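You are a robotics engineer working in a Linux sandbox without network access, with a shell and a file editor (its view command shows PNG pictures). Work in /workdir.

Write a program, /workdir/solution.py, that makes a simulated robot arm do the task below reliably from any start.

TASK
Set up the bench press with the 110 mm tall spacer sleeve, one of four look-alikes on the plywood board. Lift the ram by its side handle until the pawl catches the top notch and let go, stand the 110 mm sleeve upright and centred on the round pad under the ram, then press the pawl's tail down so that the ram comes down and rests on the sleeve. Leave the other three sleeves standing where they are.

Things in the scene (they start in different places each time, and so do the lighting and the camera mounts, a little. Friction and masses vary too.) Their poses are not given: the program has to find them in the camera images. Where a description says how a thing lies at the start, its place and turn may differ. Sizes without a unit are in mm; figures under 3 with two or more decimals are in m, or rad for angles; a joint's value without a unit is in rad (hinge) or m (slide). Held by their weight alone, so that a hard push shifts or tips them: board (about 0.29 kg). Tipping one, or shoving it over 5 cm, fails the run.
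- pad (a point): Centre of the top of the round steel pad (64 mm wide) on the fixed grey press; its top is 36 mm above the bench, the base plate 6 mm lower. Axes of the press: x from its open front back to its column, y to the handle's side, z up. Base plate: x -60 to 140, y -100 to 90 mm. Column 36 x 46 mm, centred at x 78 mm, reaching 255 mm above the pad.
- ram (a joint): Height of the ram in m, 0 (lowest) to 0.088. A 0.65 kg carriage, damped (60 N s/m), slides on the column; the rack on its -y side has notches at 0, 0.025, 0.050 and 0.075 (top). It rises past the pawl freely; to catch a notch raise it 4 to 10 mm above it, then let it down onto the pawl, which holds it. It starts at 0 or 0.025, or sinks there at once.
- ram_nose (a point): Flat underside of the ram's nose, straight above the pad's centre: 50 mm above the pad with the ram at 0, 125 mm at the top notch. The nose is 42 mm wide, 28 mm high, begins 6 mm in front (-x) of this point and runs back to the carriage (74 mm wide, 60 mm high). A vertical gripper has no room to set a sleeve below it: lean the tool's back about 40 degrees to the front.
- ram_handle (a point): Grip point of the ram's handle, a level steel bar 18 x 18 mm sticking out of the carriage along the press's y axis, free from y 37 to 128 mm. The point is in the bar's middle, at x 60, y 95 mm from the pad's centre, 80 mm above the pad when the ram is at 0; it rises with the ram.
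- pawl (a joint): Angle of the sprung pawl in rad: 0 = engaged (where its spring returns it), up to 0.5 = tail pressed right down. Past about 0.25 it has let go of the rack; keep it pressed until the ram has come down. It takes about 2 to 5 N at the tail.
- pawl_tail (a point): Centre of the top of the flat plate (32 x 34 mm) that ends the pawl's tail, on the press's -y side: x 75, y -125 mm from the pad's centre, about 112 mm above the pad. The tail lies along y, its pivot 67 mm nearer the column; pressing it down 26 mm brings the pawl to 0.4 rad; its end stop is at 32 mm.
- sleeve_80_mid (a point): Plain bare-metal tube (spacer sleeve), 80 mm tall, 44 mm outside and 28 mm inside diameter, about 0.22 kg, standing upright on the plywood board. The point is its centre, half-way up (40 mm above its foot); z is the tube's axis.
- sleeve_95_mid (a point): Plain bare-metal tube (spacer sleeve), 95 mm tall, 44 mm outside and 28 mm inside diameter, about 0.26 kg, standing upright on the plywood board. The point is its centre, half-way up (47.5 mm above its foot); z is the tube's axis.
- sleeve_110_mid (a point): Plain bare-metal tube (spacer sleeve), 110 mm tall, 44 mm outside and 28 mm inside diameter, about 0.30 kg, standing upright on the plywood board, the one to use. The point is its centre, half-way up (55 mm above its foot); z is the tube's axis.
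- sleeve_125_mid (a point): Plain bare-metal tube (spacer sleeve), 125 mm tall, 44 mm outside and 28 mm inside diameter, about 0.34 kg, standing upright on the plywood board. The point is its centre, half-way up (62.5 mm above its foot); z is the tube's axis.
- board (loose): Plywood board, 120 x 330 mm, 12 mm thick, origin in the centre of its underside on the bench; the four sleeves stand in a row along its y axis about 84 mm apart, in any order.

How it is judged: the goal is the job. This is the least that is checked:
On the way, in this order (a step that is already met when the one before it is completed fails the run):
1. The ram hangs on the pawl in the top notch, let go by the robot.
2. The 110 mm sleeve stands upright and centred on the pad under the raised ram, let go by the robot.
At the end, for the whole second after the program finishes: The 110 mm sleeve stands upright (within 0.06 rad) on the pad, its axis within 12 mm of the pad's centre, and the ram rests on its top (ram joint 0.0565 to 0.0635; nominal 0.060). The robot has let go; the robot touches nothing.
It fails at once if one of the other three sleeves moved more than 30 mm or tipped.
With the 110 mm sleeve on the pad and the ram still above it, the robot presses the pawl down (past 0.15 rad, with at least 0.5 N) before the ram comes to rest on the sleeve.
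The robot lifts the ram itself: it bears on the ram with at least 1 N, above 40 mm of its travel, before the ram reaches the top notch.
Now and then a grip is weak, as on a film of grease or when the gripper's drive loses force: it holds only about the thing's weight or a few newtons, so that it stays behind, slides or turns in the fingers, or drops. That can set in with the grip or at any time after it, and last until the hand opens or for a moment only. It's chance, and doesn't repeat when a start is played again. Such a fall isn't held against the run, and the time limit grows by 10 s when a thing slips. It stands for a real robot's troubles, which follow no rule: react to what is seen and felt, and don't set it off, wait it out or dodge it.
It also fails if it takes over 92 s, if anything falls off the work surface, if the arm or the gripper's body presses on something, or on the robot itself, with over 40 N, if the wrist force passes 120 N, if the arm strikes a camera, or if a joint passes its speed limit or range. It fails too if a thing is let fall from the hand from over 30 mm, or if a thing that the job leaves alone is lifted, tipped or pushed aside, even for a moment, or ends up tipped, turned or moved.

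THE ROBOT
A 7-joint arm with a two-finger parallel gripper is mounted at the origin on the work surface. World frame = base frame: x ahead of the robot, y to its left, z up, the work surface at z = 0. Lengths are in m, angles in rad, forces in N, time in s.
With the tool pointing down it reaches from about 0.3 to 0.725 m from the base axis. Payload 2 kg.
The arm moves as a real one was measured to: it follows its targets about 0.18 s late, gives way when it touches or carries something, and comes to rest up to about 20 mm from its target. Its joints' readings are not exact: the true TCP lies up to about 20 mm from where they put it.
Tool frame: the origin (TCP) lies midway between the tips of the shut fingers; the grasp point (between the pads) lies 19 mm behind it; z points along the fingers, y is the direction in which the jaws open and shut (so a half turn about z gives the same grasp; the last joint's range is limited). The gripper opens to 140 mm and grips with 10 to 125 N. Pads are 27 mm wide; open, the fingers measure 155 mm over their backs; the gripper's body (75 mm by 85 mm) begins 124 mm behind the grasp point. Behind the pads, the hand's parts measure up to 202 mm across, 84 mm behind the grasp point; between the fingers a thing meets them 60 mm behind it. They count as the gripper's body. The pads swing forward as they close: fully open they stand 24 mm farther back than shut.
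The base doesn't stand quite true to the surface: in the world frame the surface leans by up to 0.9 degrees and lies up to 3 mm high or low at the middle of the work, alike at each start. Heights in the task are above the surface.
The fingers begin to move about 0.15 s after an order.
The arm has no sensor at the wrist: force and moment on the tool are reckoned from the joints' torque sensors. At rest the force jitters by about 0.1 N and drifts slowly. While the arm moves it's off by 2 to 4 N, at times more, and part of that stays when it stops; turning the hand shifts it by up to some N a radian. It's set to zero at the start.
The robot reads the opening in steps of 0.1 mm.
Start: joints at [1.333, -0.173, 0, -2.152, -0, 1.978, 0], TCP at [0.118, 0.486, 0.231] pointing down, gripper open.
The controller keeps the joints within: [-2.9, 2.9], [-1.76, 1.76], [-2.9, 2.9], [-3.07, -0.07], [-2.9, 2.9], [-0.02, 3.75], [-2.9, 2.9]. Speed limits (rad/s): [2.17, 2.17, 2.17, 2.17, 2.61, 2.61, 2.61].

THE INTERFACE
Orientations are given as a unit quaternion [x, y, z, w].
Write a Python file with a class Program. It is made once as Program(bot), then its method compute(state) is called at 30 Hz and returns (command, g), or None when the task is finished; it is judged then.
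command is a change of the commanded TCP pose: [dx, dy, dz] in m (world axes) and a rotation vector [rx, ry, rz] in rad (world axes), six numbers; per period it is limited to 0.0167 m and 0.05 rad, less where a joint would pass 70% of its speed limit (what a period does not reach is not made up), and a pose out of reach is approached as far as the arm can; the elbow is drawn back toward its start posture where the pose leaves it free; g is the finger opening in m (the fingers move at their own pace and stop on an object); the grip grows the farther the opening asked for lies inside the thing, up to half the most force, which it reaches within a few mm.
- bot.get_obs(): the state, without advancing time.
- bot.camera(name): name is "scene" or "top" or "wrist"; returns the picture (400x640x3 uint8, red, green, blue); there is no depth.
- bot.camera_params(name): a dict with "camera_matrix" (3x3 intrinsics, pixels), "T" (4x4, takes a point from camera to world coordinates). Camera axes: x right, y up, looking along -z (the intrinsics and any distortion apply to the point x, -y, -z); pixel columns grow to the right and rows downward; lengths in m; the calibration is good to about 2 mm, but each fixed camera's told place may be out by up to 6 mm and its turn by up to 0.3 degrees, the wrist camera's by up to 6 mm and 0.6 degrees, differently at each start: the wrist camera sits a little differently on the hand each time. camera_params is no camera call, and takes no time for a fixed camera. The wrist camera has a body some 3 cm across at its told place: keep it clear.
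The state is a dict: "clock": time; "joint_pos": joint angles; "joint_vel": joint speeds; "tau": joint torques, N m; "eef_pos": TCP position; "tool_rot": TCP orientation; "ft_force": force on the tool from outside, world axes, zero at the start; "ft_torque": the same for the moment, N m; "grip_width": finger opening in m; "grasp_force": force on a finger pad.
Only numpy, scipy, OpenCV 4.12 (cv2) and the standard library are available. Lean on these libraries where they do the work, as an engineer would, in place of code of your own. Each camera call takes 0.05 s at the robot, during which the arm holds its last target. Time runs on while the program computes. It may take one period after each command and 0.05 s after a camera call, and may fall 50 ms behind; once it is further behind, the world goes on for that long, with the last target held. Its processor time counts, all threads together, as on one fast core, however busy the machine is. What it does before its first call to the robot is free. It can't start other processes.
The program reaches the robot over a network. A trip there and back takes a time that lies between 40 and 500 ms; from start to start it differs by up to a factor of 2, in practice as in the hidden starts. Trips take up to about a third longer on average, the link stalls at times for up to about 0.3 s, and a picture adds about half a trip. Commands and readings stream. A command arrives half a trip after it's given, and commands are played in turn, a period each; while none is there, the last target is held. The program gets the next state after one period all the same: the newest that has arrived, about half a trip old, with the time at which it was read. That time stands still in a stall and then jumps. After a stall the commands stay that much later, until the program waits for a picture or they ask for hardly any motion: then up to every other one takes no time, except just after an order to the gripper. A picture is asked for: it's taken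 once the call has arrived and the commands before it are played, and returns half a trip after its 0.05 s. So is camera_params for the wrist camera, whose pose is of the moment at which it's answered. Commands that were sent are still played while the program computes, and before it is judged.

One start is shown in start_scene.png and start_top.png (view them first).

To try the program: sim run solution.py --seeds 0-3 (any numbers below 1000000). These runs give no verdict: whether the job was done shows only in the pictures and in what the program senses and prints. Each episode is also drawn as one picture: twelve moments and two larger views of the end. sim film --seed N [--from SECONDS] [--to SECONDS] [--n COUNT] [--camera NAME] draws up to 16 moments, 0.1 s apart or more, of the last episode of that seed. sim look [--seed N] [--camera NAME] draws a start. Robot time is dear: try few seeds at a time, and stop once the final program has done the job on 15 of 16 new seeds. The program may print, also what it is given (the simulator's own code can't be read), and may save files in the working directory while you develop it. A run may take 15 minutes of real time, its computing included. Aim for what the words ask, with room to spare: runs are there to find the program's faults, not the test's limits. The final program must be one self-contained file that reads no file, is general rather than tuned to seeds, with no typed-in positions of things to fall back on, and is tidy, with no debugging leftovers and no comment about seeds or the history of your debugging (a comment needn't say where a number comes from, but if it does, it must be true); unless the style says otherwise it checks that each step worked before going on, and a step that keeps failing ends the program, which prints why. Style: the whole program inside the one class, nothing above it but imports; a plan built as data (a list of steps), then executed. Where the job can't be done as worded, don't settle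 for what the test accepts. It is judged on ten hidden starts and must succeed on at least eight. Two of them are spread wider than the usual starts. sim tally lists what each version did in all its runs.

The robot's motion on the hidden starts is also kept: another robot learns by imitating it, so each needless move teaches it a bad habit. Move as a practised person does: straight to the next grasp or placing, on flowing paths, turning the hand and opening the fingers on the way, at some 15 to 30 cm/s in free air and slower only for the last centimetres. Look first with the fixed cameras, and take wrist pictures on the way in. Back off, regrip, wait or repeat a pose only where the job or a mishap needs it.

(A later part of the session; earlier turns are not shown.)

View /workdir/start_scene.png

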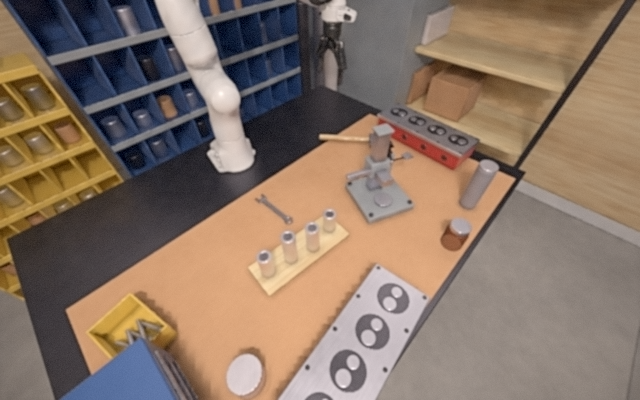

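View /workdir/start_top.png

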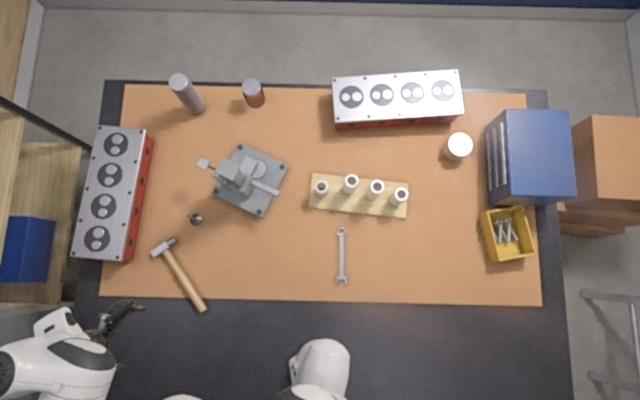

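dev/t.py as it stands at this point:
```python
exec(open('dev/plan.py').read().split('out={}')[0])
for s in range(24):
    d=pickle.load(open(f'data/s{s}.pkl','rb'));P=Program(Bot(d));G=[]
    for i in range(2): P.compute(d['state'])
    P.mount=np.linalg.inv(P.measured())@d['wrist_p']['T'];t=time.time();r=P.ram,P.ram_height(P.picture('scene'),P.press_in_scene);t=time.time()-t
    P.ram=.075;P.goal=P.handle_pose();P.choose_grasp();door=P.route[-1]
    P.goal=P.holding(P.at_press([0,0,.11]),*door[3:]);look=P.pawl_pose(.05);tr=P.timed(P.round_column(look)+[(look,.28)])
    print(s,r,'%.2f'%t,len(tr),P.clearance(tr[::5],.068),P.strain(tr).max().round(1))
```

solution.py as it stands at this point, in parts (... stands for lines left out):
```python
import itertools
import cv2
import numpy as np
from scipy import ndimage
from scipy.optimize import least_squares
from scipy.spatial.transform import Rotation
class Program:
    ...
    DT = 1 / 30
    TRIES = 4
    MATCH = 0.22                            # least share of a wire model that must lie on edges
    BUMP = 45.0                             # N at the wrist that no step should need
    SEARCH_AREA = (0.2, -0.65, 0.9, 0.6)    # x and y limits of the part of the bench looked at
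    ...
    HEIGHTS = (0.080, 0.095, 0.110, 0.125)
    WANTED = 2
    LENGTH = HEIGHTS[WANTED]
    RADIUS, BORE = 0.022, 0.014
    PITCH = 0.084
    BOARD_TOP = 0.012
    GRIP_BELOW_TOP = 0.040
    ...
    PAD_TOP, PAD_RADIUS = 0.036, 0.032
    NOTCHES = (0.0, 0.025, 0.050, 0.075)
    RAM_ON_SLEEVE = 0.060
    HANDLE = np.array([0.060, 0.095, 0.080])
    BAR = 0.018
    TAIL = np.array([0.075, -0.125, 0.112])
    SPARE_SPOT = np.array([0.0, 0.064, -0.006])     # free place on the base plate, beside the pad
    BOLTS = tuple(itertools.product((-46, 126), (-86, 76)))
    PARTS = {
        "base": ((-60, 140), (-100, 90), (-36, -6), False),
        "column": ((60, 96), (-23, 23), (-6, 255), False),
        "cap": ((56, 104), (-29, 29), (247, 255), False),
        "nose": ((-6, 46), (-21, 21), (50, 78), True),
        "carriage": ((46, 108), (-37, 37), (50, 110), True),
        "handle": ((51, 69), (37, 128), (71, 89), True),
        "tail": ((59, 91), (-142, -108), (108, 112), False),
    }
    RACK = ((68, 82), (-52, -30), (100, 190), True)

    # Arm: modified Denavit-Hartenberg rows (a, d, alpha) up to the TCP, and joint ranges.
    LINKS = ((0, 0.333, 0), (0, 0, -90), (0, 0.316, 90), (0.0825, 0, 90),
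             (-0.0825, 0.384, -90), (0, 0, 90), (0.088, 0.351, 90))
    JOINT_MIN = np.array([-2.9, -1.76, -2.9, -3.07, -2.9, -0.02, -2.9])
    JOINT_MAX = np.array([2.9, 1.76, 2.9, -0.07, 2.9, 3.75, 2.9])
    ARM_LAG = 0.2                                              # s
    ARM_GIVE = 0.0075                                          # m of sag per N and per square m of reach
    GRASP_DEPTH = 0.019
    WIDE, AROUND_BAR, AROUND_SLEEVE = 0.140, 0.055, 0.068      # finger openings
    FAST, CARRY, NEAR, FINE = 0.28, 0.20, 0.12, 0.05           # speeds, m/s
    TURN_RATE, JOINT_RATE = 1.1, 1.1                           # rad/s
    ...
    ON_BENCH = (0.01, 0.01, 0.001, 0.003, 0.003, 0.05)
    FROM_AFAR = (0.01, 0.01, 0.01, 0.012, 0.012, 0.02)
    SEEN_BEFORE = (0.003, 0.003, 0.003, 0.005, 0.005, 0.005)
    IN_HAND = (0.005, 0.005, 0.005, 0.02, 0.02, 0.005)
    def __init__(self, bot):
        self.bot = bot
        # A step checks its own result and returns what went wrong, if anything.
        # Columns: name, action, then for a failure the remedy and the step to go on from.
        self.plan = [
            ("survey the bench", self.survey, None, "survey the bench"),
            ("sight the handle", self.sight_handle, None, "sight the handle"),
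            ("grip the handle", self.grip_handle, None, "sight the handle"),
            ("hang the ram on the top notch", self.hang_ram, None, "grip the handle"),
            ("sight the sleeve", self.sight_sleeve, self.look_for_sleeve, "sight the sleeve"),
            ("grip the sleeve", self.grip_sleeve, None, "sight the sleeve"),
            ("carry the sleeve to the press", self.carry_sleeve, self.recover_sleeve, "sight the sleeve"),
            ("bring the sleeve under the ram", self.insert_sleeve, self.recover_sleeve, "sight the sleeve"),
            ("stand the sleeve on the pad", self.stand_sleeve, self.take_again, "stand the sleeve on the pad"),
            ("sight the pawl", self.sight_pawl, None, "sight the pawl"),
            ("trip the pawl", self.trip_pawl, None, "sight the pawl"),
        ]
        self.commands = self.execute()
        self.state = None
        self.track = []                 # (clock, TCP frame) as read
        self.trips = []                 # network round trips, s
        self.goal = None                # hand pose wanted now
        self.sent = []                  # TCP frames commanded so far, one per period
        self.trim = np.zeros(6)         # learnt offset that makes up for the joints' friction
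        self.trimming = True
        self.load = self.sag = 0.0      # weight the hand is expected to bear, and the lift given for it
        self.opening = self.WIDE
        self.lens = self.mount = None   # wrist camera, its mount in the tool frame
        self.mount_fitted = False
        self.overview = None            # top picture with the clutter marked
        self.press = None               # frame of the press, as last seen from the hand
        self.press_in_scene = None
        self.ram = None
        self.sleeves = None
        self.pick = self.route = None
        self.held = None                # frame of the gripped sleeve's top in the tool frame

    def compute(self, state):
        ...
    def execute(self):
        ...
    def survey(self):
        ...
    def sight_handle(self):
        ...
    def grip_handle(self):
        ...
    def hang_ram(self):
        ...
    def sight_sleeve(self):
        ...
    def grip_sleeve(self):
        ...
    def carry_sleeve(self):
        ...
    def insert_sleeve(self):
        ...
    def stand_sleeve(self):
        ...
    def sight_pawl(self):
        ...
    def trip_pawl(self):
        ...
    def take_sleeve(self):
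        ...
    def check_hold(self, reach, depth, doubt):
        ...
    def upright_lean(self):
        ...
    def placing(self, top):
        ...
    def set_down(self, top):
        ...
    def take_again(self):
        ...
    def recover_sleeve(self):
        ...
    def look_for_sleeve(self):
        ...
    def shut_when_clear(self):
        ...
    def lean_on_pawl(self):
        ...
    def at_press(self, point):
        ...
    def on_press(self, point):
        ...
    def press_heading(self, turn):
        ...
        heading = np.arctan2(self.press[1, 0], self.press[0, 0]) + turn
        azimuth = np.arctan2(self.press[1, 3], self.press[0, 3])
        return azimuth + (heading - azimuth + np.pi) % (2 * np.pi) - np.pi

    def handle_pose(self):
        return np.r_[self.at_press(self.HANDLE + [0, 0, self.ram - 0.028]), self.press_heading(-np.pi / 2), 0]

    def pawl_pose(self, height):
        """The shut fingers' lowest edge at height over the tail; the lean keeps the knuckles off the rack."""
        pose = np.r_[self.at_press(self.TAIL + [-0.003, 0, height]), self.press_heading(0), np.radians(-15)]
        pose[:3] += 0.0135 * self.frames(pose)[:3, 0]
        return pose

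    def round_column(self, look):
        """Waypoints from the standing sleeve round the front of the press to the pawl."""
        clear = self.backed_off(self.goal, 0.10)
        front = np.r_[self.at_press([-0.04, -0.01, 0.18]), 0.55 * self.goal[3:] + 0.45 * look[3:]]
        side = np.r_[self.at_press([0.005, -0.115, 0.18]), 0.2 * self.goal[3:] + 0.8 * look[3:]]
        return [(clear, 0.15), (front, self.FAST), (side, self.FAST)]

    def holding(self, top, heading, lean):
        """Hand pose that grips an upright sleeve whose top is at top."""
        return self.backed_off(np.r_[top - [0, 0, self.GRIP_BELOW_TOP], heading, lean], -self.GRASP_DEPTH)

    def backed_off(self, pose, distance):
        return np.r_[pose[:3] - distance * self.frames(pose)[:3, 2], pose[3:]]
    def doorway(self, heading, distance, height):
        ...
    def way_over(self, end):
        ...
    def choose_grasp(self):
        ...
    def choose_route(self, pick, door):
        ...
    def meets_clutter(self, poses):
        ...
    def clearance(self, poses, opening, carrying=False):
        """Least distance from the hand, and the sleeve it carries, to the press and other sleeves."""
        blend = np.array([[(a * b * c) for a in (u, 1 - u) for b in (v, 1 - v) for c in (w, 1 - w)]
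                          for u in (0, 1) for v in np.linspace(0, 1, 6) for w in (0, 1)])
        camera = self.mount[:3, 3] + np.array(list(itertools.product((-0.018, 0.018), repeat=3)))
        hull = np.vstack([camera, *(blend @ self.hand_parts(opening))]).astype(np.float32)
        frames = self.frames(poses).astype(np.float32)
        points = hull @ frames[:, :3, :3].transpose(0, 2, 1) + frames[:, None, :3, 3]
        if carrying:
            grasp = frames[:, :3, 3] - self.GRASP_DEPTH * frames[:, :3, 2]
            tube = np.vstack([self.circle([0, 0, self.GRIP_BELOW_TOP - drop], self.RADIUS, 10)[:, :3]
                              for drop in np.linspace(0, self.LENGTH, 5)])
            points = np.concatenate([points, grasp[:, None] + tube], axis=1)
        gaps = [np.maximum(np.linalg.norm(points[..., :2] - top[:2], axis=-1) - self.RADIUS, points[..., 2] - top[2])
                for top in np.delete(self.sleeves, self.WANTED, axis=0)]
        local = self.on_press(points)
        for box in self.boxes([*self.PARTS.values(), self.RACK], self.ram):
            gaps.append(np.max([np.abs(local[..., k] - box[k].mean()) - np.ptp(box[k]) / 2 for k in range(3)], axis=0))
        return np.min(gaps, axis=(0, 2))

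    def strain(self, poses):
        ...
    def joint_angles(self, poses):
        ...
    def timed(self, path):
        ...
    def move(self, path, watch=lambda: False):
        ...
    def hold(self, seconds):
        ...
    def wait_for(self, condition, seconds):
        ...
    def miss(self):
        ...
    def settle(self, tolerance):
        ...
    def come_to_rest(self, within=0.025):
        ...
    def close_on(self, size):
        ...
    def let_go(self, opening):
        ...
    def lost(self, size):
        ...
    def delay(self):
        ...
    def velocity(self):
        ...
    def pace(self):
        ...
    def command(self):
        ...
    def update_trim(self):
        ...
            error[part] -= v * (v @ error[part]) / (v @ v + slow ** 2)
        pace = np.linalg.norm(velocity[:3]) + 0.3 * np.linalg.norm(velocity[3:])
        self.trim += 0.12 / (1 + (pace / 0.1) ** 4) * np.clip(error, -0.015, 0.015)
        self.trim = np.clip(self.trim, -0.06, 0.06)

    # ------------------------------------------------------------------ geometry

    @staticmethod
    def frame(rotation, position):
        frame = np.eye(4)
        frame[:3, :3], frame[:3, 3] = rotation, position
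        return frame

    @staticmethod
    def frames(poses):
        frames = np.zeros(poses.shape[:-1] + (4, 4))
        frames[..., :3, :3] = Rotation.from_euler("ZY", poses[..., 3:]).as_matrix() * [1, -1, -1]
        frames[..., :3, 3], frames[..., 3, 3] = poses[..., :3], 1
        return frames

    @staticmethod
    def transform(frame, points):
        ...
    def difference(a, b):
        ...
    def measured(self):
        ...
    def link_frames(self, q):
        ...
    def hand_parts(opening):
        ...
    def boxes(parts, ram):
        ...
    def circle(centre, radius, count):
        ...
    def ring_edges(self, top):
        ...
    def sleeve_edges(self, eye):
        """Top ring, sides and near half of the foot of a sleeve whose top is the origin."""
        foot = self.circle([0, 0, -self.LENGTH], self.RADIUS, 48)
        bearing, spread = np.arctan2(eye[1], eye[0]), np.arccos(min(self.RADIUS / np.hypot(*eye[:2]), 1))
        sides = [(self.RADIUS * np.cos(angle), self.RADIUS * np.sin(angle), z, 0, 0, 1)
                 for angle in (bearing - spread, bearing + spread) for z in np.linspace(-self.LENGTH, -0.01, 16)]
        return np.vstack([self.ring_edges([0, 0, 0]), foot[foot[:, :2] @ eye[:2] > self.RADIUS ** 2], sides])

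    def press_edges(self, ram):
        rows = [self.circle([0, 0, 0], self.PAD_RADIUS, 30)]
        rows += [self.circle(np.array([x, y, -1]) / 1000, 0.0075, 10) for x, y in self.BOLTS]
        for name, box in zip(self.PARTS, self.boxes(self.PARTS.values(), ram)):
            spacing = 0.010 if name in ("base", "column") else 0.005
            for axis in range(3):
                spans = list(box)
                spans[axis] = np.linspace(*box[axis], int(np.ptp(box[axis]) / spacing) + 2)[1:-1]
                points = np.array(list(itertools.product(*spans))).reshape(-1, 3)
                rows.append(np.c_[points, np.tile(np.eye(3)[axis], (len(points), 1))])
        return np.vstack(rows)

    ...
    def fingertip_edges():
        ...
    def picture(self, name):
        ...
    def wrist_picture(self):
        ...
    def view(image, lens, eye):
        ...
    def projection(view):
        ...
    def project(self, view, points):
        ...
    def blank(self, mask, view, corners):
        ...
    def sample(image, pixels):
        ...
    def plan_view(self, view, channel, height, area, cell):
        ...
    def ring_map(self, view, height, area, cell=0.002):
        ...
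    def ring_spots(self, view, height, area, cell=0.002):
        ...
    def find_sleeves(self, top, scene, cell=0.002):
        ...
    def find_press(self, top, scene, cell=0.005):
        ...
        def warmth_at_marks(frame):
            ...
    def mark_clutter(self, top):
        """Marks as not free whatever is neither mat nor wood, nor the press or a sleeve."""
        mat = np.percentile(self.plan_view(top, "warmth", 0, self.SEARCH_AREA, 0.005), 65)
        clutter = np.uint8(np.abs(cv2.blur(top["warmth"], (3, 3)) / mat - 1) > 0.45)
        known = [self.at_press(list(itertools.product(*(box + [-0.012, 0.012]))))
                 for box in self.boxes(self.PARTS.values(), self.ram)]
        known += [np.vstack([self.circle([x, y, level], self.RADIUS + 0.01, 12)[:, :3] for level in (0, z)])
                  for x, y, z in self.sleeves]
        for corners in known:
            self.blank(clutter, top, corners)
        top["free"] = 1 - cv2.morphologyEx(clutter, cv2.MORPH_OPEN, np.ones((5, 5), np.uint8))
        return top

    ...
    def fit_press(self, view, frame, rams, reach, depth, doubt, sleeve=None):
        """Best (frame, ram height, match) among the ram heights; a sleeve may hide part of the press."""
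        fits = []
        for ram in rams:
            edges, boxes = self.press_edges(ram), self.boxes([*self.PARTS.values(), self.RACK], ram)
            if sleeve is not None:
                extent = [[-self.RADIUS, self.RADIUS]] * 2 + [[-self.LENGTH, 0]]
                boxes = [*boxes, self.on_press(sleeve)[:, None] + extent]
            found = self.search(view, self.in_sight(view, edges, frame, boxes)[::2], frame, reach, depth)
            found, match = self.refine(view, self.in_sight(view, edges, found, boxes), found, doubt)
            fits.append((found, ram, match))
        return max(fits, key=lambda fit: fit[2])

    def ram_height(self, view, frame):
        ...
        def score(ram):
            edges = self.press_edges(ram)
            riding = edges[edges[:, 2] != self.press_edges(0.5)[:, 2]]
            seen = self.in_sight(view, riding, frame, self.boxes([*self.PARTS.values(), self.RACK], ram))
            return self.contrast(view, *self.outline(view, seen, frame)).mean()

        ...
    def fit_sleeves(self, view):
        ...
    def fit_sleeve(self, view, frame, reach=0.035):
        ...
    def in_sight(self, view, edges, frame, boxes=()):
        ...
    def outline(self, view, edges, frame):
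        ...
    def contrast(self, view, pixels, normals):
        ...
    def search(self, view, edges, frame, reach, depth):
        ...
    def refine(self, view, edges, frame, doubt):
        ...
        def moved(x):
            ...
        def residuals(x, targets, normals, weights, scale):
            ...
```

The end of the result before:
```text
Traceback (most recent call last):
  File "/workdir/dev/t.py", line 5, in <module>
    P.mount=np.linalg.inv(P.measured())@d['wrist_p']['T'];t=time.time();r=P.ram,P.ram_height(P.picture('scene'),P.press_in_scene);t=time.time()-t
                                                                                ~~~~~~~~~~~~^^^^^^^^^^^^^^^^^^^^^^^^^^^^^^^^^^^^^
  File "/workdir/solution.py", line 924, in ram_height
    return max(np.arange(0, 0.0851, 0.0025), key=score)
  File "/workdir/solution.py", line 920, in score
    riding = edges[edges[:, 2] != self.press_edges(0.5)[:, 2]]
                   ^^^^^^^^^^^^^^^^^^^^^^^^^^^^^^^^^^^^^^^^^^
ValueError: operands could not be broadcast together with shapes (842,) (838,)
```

```bash
cd /workdir; python3 - <<'E'
s=open('solution.py').read()
def rep(a,b):
    global s
    assert s.count(a)==1,a
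    s=s.replace(a,b)
def sect(a,b,new):
    global s
    i=s.index(a);j=s.index(b,i);s=s[:i]+new+s[j:]
sect("    def press_edges(","    @staticmethod\n    def fingertip",'''    def press_edges(self):
        """Wire models of the press's fixed parts, and of those that ride with the ram."""
        fixed = [self.circle([0, 0, 0], self.PAD_RADIUS, 30)]
        fixed += [self.circle(np.array([x, y, -1]) / 1000, 0.0075, 10) for x, y in self.BOLTS]
        riding = []
        for name, (*box, rides) in self.PARTS.items():
            spacing = 10 if name in ("base", "column") else 5
            for axis in range(3):
                spans = list(box)
                spans[axis] = np.linspace(*box[axis], np.ptp(box[axis]) // spacing + 2)[1:-1]
                points = np.array(list(itertools.product(*spans))).reshape(-1, 3) / 1000
                (riding if rides else fixed).append(np.c_[points, np.tile(np.eye(3)[axis], (len(points), 1))])
        return np.vstack(fixed), np.vstack(riding)

''')
rep("""            edges = self.press_edges(ram)
            riding = edges[edges[:, 2] != self.press_edges(0.5)[:, 2]]
            seen = self.in_sight(view, riding, frame, self.boxes([*self.PARTS.values(), self.RACK], ram))
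""","""            seen = self.in_sight(view, self.ram_edges + [0, 0, ram, 0, 0, 0], frame, self.boxes(ram))
""")
rep("""            edges, boxes = self.press_edges(ram), self.boxes([*self.PARTS.values(), self.RACK], ram)
""","""            edges, boxes = np.vstack([self.fixed_edges, self.ram_edges + [0, 0, ram, 0, 0, 0]]), self.boxes(ram)
""")
rep("""    @staticmethod
    def boxes(parts, ram):
""","""    def boxes(self, ram):
        parts = [*self.PARTS.values(), *self.UNFITTED_PARTS.values()]
""")
rep("self.boxes([*self.PARTS.values(), self.RACK], self.ram)","self.boxes(self.ram)")
rep("self.boxes(self.PARTS.values(), self.ram)","self.boxes(self.ram)")
rep("    RACK = ((68, 82), (-52, -30), (100, 190), True)\n","""    UNFITTED_PARTS = {      # known only roughly: they count as obstacles and hide other parts
        "rack": ((68, 82), (-52, -30), (100, 190), True),
        "pawl post": ((88, 100), (-74, -44), (-6, 125), False),
    }
""")
rep("        self.commands = self.execute()\n","        self.commands = self.execute()\n        self.fixed_edges, self.ram_edges = self.press_edges()\n")
open('solution.py','w').write(s)
E
python3 dev/t.py
```

```text
0 (0.025, np.float64(0.025)) 0.04 74 [0.017 0.017 0.017 0.018 0.024 0.029 0.017 0.029 0.026 0.027 0.032 0.03  0.023 0.006 0.006] 4.6
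1 (0.025, np.float64(0.025)) 0.04 72 [0.016 0.017 0.017 0.018 0.024 0.028 0.017 0.029 0.026 0.027 0.033 0.026 0.019 0.005 0.006] 4.3
2 (0.0, np.float64(0.0)) 0.04 82 [0.016 0.017 0.017 0.018 0.024 0.03  0.025 0.018 0.021 0.028 0.026 0.027 0.029 0.017 0.004 0.006 0.006] inf
3 (0.025, np.float64(0.025)) 0.03 66 [0.016 0.017 0.017 0.018 0.023 0.026 0.02  0.03  0.027 0.027 0.029 0.019 0.005 0.006] 1.5
4 (0.025, np.float64(0.025)) 0.03 75 [0.016 0.017 0.017 0.018 0.023 0.026 0.018 0.032 0.027 0.027 0.029 0.029 0.024 0.007 0.006] inf
5 (0.025, np.float64(0.025)) 0.03 61 [0.016 0.017 0.017 0.018 0.021 0.021 0.024 0.03  0.027 0.032 0.023 0.005 0.006] 0.0
6 (0.0, np.float64(0.0)) 0.04 83 [0.016 0.017 0.017 0.018 0.024 0.03  0.024 0.017 0.024 0.027 0.027 0.027 0.027 0.023 0.013 0.005 0.006] inf
7 (0.025, np.float64(0.025)) 0.04 84 [0.017 0.017 0.017 0.018 0.024 0.029 0.021 0.023 0.03  0.026 0.027 0.031 0.035 0.026 0.022 0.004 0.006] inf
8 (0.025, np.float64(0.0225)) 0.03 67 [0.016 0.017 0.017 0.018 0.024 0.028 0.016 0.028 0.027 0.028 0.033 0.021 0.005 0.006] 0.2
9 (0.025, np.float64(0.025)) 0.04 63 [0.016 0.017 0.017 0.018 0.023 0.026 0.02  0.03  0.027 0.027 0.025 0.005 0.006] 0.0
10 (0.0, np.float64(0.0)) 0.03 89 [0.015 0.012 0.015 0.014 0.019 0.026 0.021 0.016 0.023 0.023 0.027 0.028 0.036 0.031 0.026 0.02  0.004 0.006] inf
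11 (0.0, np.float64(0.0)) 0.03 64 [0.016 0.017 0.017 0.018 0.024 0.028 0.016 0.028 0.027 0.028 0.027 0.009 0.006] 0.0
12 (0.025, np.float64(0.025)) 0.03 75 [0.016 0.017 0.017 0.018 0.023 0.026 0.016 0.033 0.026 0.027 0.029 0.026 0.023 0.007 0.006] inf
13 (0.0, np.float64(0.0)) 0.03 81 [0.016 0.017 0.017 0.018 0.024 0.029 0.019 0.026 0.028 0.027 0.029 0.036 0.03  0.024 0.013 0.006 0.006] inf
14 (0.0, np.float64(0.005)) 0.04 62 [0.015 0.016 0.016 0.017 0.021 0.022 0.022 0.028 0.028 0.029 0.023 0.005 0.006] 0.0
15 (0.0, np.float64(0.0)) 0.03 68 [0.017 0.017 0.017 0.018 0.024 0.028 0.016 0.028 0.027 0.028 0.035 0.023 0.005 0.006] 1.4
16 (0.025, np.float64(0.025)) 0.03 87 [0.016 0.015 0.017 0.017 0.023 0.031 0.025 0.018 0.02  0.023 0.026 0.027 0.034 0.023 0.02  0.01  0.005 0.006] inf
17 (0.0, np.float64(0.0)) 0.03 89 [0.016 0.015 0.017 0.017 0.023 0.031 0.024 0.016 0.025 0.025 0.026 0.027 0.029 0.026 0.023 0.014 0.005 0.006] inf
18 (0.0, np.float64(0.0)) 0.03 65 [0.016 0.017 0.017 0.018 0.021 0.021 0.024 0.03  0.027 0.032 0.025 0.016 0.006] 2.4
19 (0.025, np.float64(0.025)) 0.03 66 [0.016 0.017 0.017 0.018 0.024 0.028 0.016 0.028 0.027 0.028 0.032 0.019 0.006 0.007] 0.8
20 (0.025, np.float64(0.025)) 0.03 70 [0.016 0.017 0.017 0.018 0.024 0.028 0.016 0.028 0.027 0.027 0.036 0.025 0.01  0.006] 2.1
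21 (0.025, np.float64(0.025)) 0.03 60 [0.016 0.017 0.017 0.018 0.021 0.021 0.024 0.03  0.027 0.032 0.018 0.006] 0.0
22 (0.0, np.float64(0.0025)) 0.04 80 [0.017 0.017 0.017 0.018 0.024 0.03  0.024 0.017 0.027 0.027 0.027 0.027 0.025 0.01  0.005 0.006] inf
23 (0.025, np.float64(0.035)) 0.04 62 [0.016 0.017 0.017 0.018 0.023 0.026 0.02  0.03  0.027 0.027 0.024 0.005 0.006] 0.0
```

```bash
cd /workdir; python3 - <<'E'
s=open('solution.py').read()
def rep(a,b):
    global s
    assert s.count(a)==1,a
    s=s.replace(a,b)
def sect(a,b,new):
    global s
    i=s.index(a);j=s.index(b,i);s=s[:i]+new+s[j:]
sect("    def pawl_pose(","    def holding(",'''    def pawl_pose(self, height):
        """Shut fingers over the outer half of the tail, turned to keep their knuckles off the rack."""
        return np.r_[self.at_press(self.TAIL + [0, -0.005, height]), self.press_heading(-0.7), 0]

    def round_column(self, end):
        """Waypoints from the standing sleeve, over the nose and round the column toward end."""
        front = np.r_[self.at_press([-0.035, 0.015, 0.185]), end[3], 0.35 * self.goal[4]]
        side = np.r_[self.at_press([-0.01, -0.11, 0.185]), end[3:]]
        return [(self.backed_off(self.goal, 0.09), 0.15), (front, self.FAST), (side, self.FAST)]

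''')
open('solution.py','w').write(s)
E
sed -i 's/P.strain(tr).max().round(1))/P.strain(tr).max().round(1),P.clearance(P.pawl_pose(0.02)[None],0))/' dev/t.py; python3 dev/t.py
cat > dev/t3.py <<'E'
exec(open('dev/plan.py').read().split('out={}')[0])
for s in range(24):
    d=pickle.load(open(f'data/s{s}.pkl','rb'));P=Program(Bot(d));G=[]
    for i in range(2): P.compute(d['state'])
    v=P.picture('scene');f=P.press_in_scene
    def score(ram):
        seen = P.in_sight(v, P.ram_edges + [0, 0, ram, 0, 0, 0], f, P.boxes(ram));return P.contrast(v, *P.outline(v, seen, f)).mean()
    print(s,P.ram,(P.press[:3,3]-f[:3,3])*1000,np.array([score(P.ram+k) for k in np.arange(-.02,.0201,.005)]))
E
python3 dev/t3.py
```

```text
0 (0.025, np.float64(0.025)) 0.04 65 [0.017 0.017 0.017 0.018 0.023 0.026 0.02  0.028 0.036 0.024 0.013 0.01  0.02 ] 0.0 [0.02]
1 (0.025, np.float64(0.025)) 0.04 65 [0.016 0.017 0.017 0.018 0.023 0.026 0.02  0.028 0.036 0.024 0.013 0.01  0.02 ] 0.0 [0.02]
2 (0.0, np.float64(0.0)) 0.04 67 [0.016 0.017 0.017 0.018 0.023 0.026 0.02  0.028 0.036 0.025 0.019 0.008 0.015 0.024] 0.6 [0.02]
3 (0.025, np.float64(0.025)) 0.04 67 [0.016 0.017 0.017 0.018 0.023 0.025 0.02  0.027 0.035 0.028 0.02  0.008 0.016 0.025] 0.0 [0.02]
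4 (0.025, np.float64(0.025)) 0.04 67 [0.016 0.017 0.017 0.018 0.023 0.025 0.02  0.027 0.035 0.028 0.022 0.008 0.016 0.025] 0.0 [0.02]
5 (0.025, np.float64(0.025)) 0.04 71 [0.016 0.017 0.017 0.018 0.021 0.023 0.02  0.023 0.029 0.036 0.025 0.015 0.01  0.019 0.025] 0.0 [0.02]
6 (0.0, np.float64(0.0)) 0.04 66 [0.016 0.017 0.017 0.018 0.023 0.026 0.02  0.028 0.036 0.024 0.014 0.01  0.019 0.025] 0.0 [0.02]
7 (0.025, np.float64(0.025)) 0.04 65 [0.017 0.017 0.017 0.018 0.024 0.026 0.02  0.028 0.035 0.024 0.012 0.01  0.02 ] 0.0 [0.02]
8 (0.025, np.float64(0.0225)) 0.04 65 [0.016 0.017 0.017 0.018 0.023 0.026 0.02  0.028 0.036 0.024 0.013 0.011 0.02 ] 0.0 [0.02]
9 (0.025, np.float64(0.025)) 0.04 67 [0.016 0.017 0.017 0.018 0.023 0.025 0.02  0.027 0.035 0.028 0.021 0.008 0.016 0.024] 0.0 [0.02]
10 (0.0, np.float64(0.0)) 0.04 65 [0.015 0.012 0.015 0.014 0.019 0.023 0.019 0.03  0.035 0.022 0.015 0.011 0.021] 0.1 [0.02]
11 (0.0, np.float64(0.0)) 0.04 65 [0.016 0.017 0.017 0.018 0.023 0.026 0.02  0.028 0.036 0.024 0.013 0.01  0.02 ] 0.0 [0.02]
12 (0.025, np.float64(0.025)) 0.04 69 [0.016 0.017 0.017 0.018 0.023 0.025 0.02  0.027 0.035 0.028 0.02  0.019 0.013 0.023] 0.2 [0.02]
13 (0.0, np.float64(0.0)) 0.04 65 [0.016 0.017 0.017 0.018 0.023 0.026 0.02  0.028 0.036 0.024 0.013 0.011 0.02 ] 0.0 [0.02]
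14 (0.0, np.float64(0.005)) 0.04 65 [0.015 0.016 0.016 0.017 0.02  0.022 0.018 0.03  0.035 0.022 0.014 0.011 0.021] 0.0 [0.02]
15 (0.0, np.float64(0.0)) 0.04 65 [0.017 0.017 0.017 0.018 0.023 0.026 0.02  0.028 0.035 0.024 0.013 0.01  0.021] 0.0 [0.02]
16 (0.025, np.float64(0.025)) 0.04 67 [0.016 0.015 0.017 0.017 0.023 0.027 0.021 0.027 0.035 0.027 0.019 0.008 0.016 0.025] 0.0 [0.02]
17 (0.0, np.float64(0.0)) 0.04 67 [0.016 0.015 0.017 0.017 0.023 0.027 0.021 0.027 0.035 0.027 0.019 0.008 0.016 0.025] 0.0 [0.02]
18 (0.0, np.float64(0.0)) 0.04 72 [0.016 0.017 0.017 0.018 0.021 0.023 0.021 0.019 0.027 0.035 0.029 0.021 0.007 0.016 0.024] 0.0 [0.02]
19 (0.025, np.float64(0.025)) 0.04 66 [0.016 0.017 0.017 0.018 0.023 0.026 0.02  0.027 0.036 0.025 0.014 0.01  0.019 0.025] 0.1 [0.02]
20 (0.025, np.float64(0.025)) 0.04 65 [0.016 0.017 0.017 0.018 0.023 0.026 0.02  0.028 0.036 0.024 0.013 0.011 0.02 ] 0.0 [0.02]
21 (0.025, np.float64(0.025)) 0.04 70 [0.016 0.017 0.017 0.018 0.021 0.023 0.02  0.025 0.031 0.036 0.023 0.013 0.011 0.021] 0.0 [0.02]
22 (0.0, np.float64(0.0025)) 0.04 67 [0.017 0.017 0.017 0.018 0.024 0.026 0.02  0.028 0.036 0.025 0.019 0.007 0.015 0.025] 0.4 [0.02]
23 (0.025, np.float64(0.035)) 0.04 66 [0.016 0.017 0.017 0.018 0.023 0.025 0.02  0.027 0.035 0.028 0.02  0.008 0.017 0.025] 0.0 [0.02]
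0 0.025 [ 3.145 -3.287 -1.215] [0.566 0.55  0.555 0.643 0.692 0.668 0.58  0.611 0.61 ]
1 0.025 [-5.701  5.315  5.028] [0.559 0.531 0.562 0.68  0.73  0.708 0.638 0.626 0.632]
2 0.0 [ 6.375  2.708 -5.64 ] [0.538 0.522 0.578 0.621 0.655 0.634 0.589 0.563 0.562]
3 0.025 [-0.974  1.382  0.53 ] [0.534 0.551 0.569 0.617 0.652 0.616 0.598 0.568 0.544]
4 0.025 [ 2.168 -3.844  0.209] [0.53  0.558 0.551 0.574 0.594 0.589 0.586 0.564 0.521]
5 0.025 [-1.062  2.648 -0.422] [0.644 0.633 0.637 0.694 0.741 0.721 0.68  0.669 0.631]
6 0.0 [ 3.085 -0.685 -0.586] [0.474 0.477 0.513 0.565 0.594 0.577 0.52  0.52  0.513]
7 0.025 [-2.18   0.334 -0.141] [0.439 0.448 0.477 0.571 0.603 0.566 0.528 0.56  0.541]
8 0.025 [-6.365 -0.106  5.07 ] [0.493 0.518 0.551 0.605 0.609 0.609 0.58  0.605 0.586]
9 0.025 [8.292 1.106 0.182] [0.633 0.619 0.619 0.716 0.753 0.726 0.672 0.654 0.622]
10 0.0 [-5.506 -1.178 -1.503] [0.51  0.493 0.509 0.616 0.657 0.636 0.583 0.567 0.587]
11 0.0 [0.101 3.569 5.177] [0.502 0.518 0.558 0.608 0.614 0.574 0.585 0.586 0.573]
12 0.025 [-1.13   2.753  6.777] [0.475 0.482 0.491 0.539 0.558 0.518 0.528 0.523 0.496]
13 0.0 [5.675 8.6   0.129] [0.555 0.553 0.587 0.655 0.697 0.677 0.619 0.594 0.56 ]
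14 0.0 [10.581 -2.194  0.346] [0.455 0.474 0.49  0.503 0.53  0.539 0.498 0.471 0.454]
15 0.0 [-0.365  2.906  1.456] [0.475 0.476 0.51  0.546 0.561 0.535 0.539 0.517 0.456]
16 0.025 [-8.84  -5.784  1.136] [0.457 0.48  0.519 0.61  0.647 0.617 0.552 0.557 0.563]
17 0.0 [-6.385 -0.912  4.713] [0.556 0.533 0.531 0.639 0.696 0.666 0.599 0.615 0.624]
18 0.0 [-2.171 -3.881  6.546] [0.515 0.545 0.558 0.58  0.616 0.596 0.56  0.547 0.531]
19 0.025 [8.149 2.853 0.71 ] [0.502 0.517 0.563 0.637 0.661 0.625 0.576 0.56  0.55 ]
20 0.025 [-4.265  3.575 -0.403] [0.504 0.531 0.547 0.596 0.618 0.603 0.578 0.577 0.549]
21 0.025 [6.705 5.359 0.007] [0.507 0.537 0.514 0.595 0.633 0.573 0.604 0.601 0.556]
22 0.0 [-2.342  1.585 -0.732] [0.482 0.486 0.497 0.565 0.61  0.592 0.548 0.569 0.568]
23 0.025 [-0.224  3.698 -6.405] [0.49  0.494 0.54  0.555 0.543 0.58  0.594 0.544 0.502]
```

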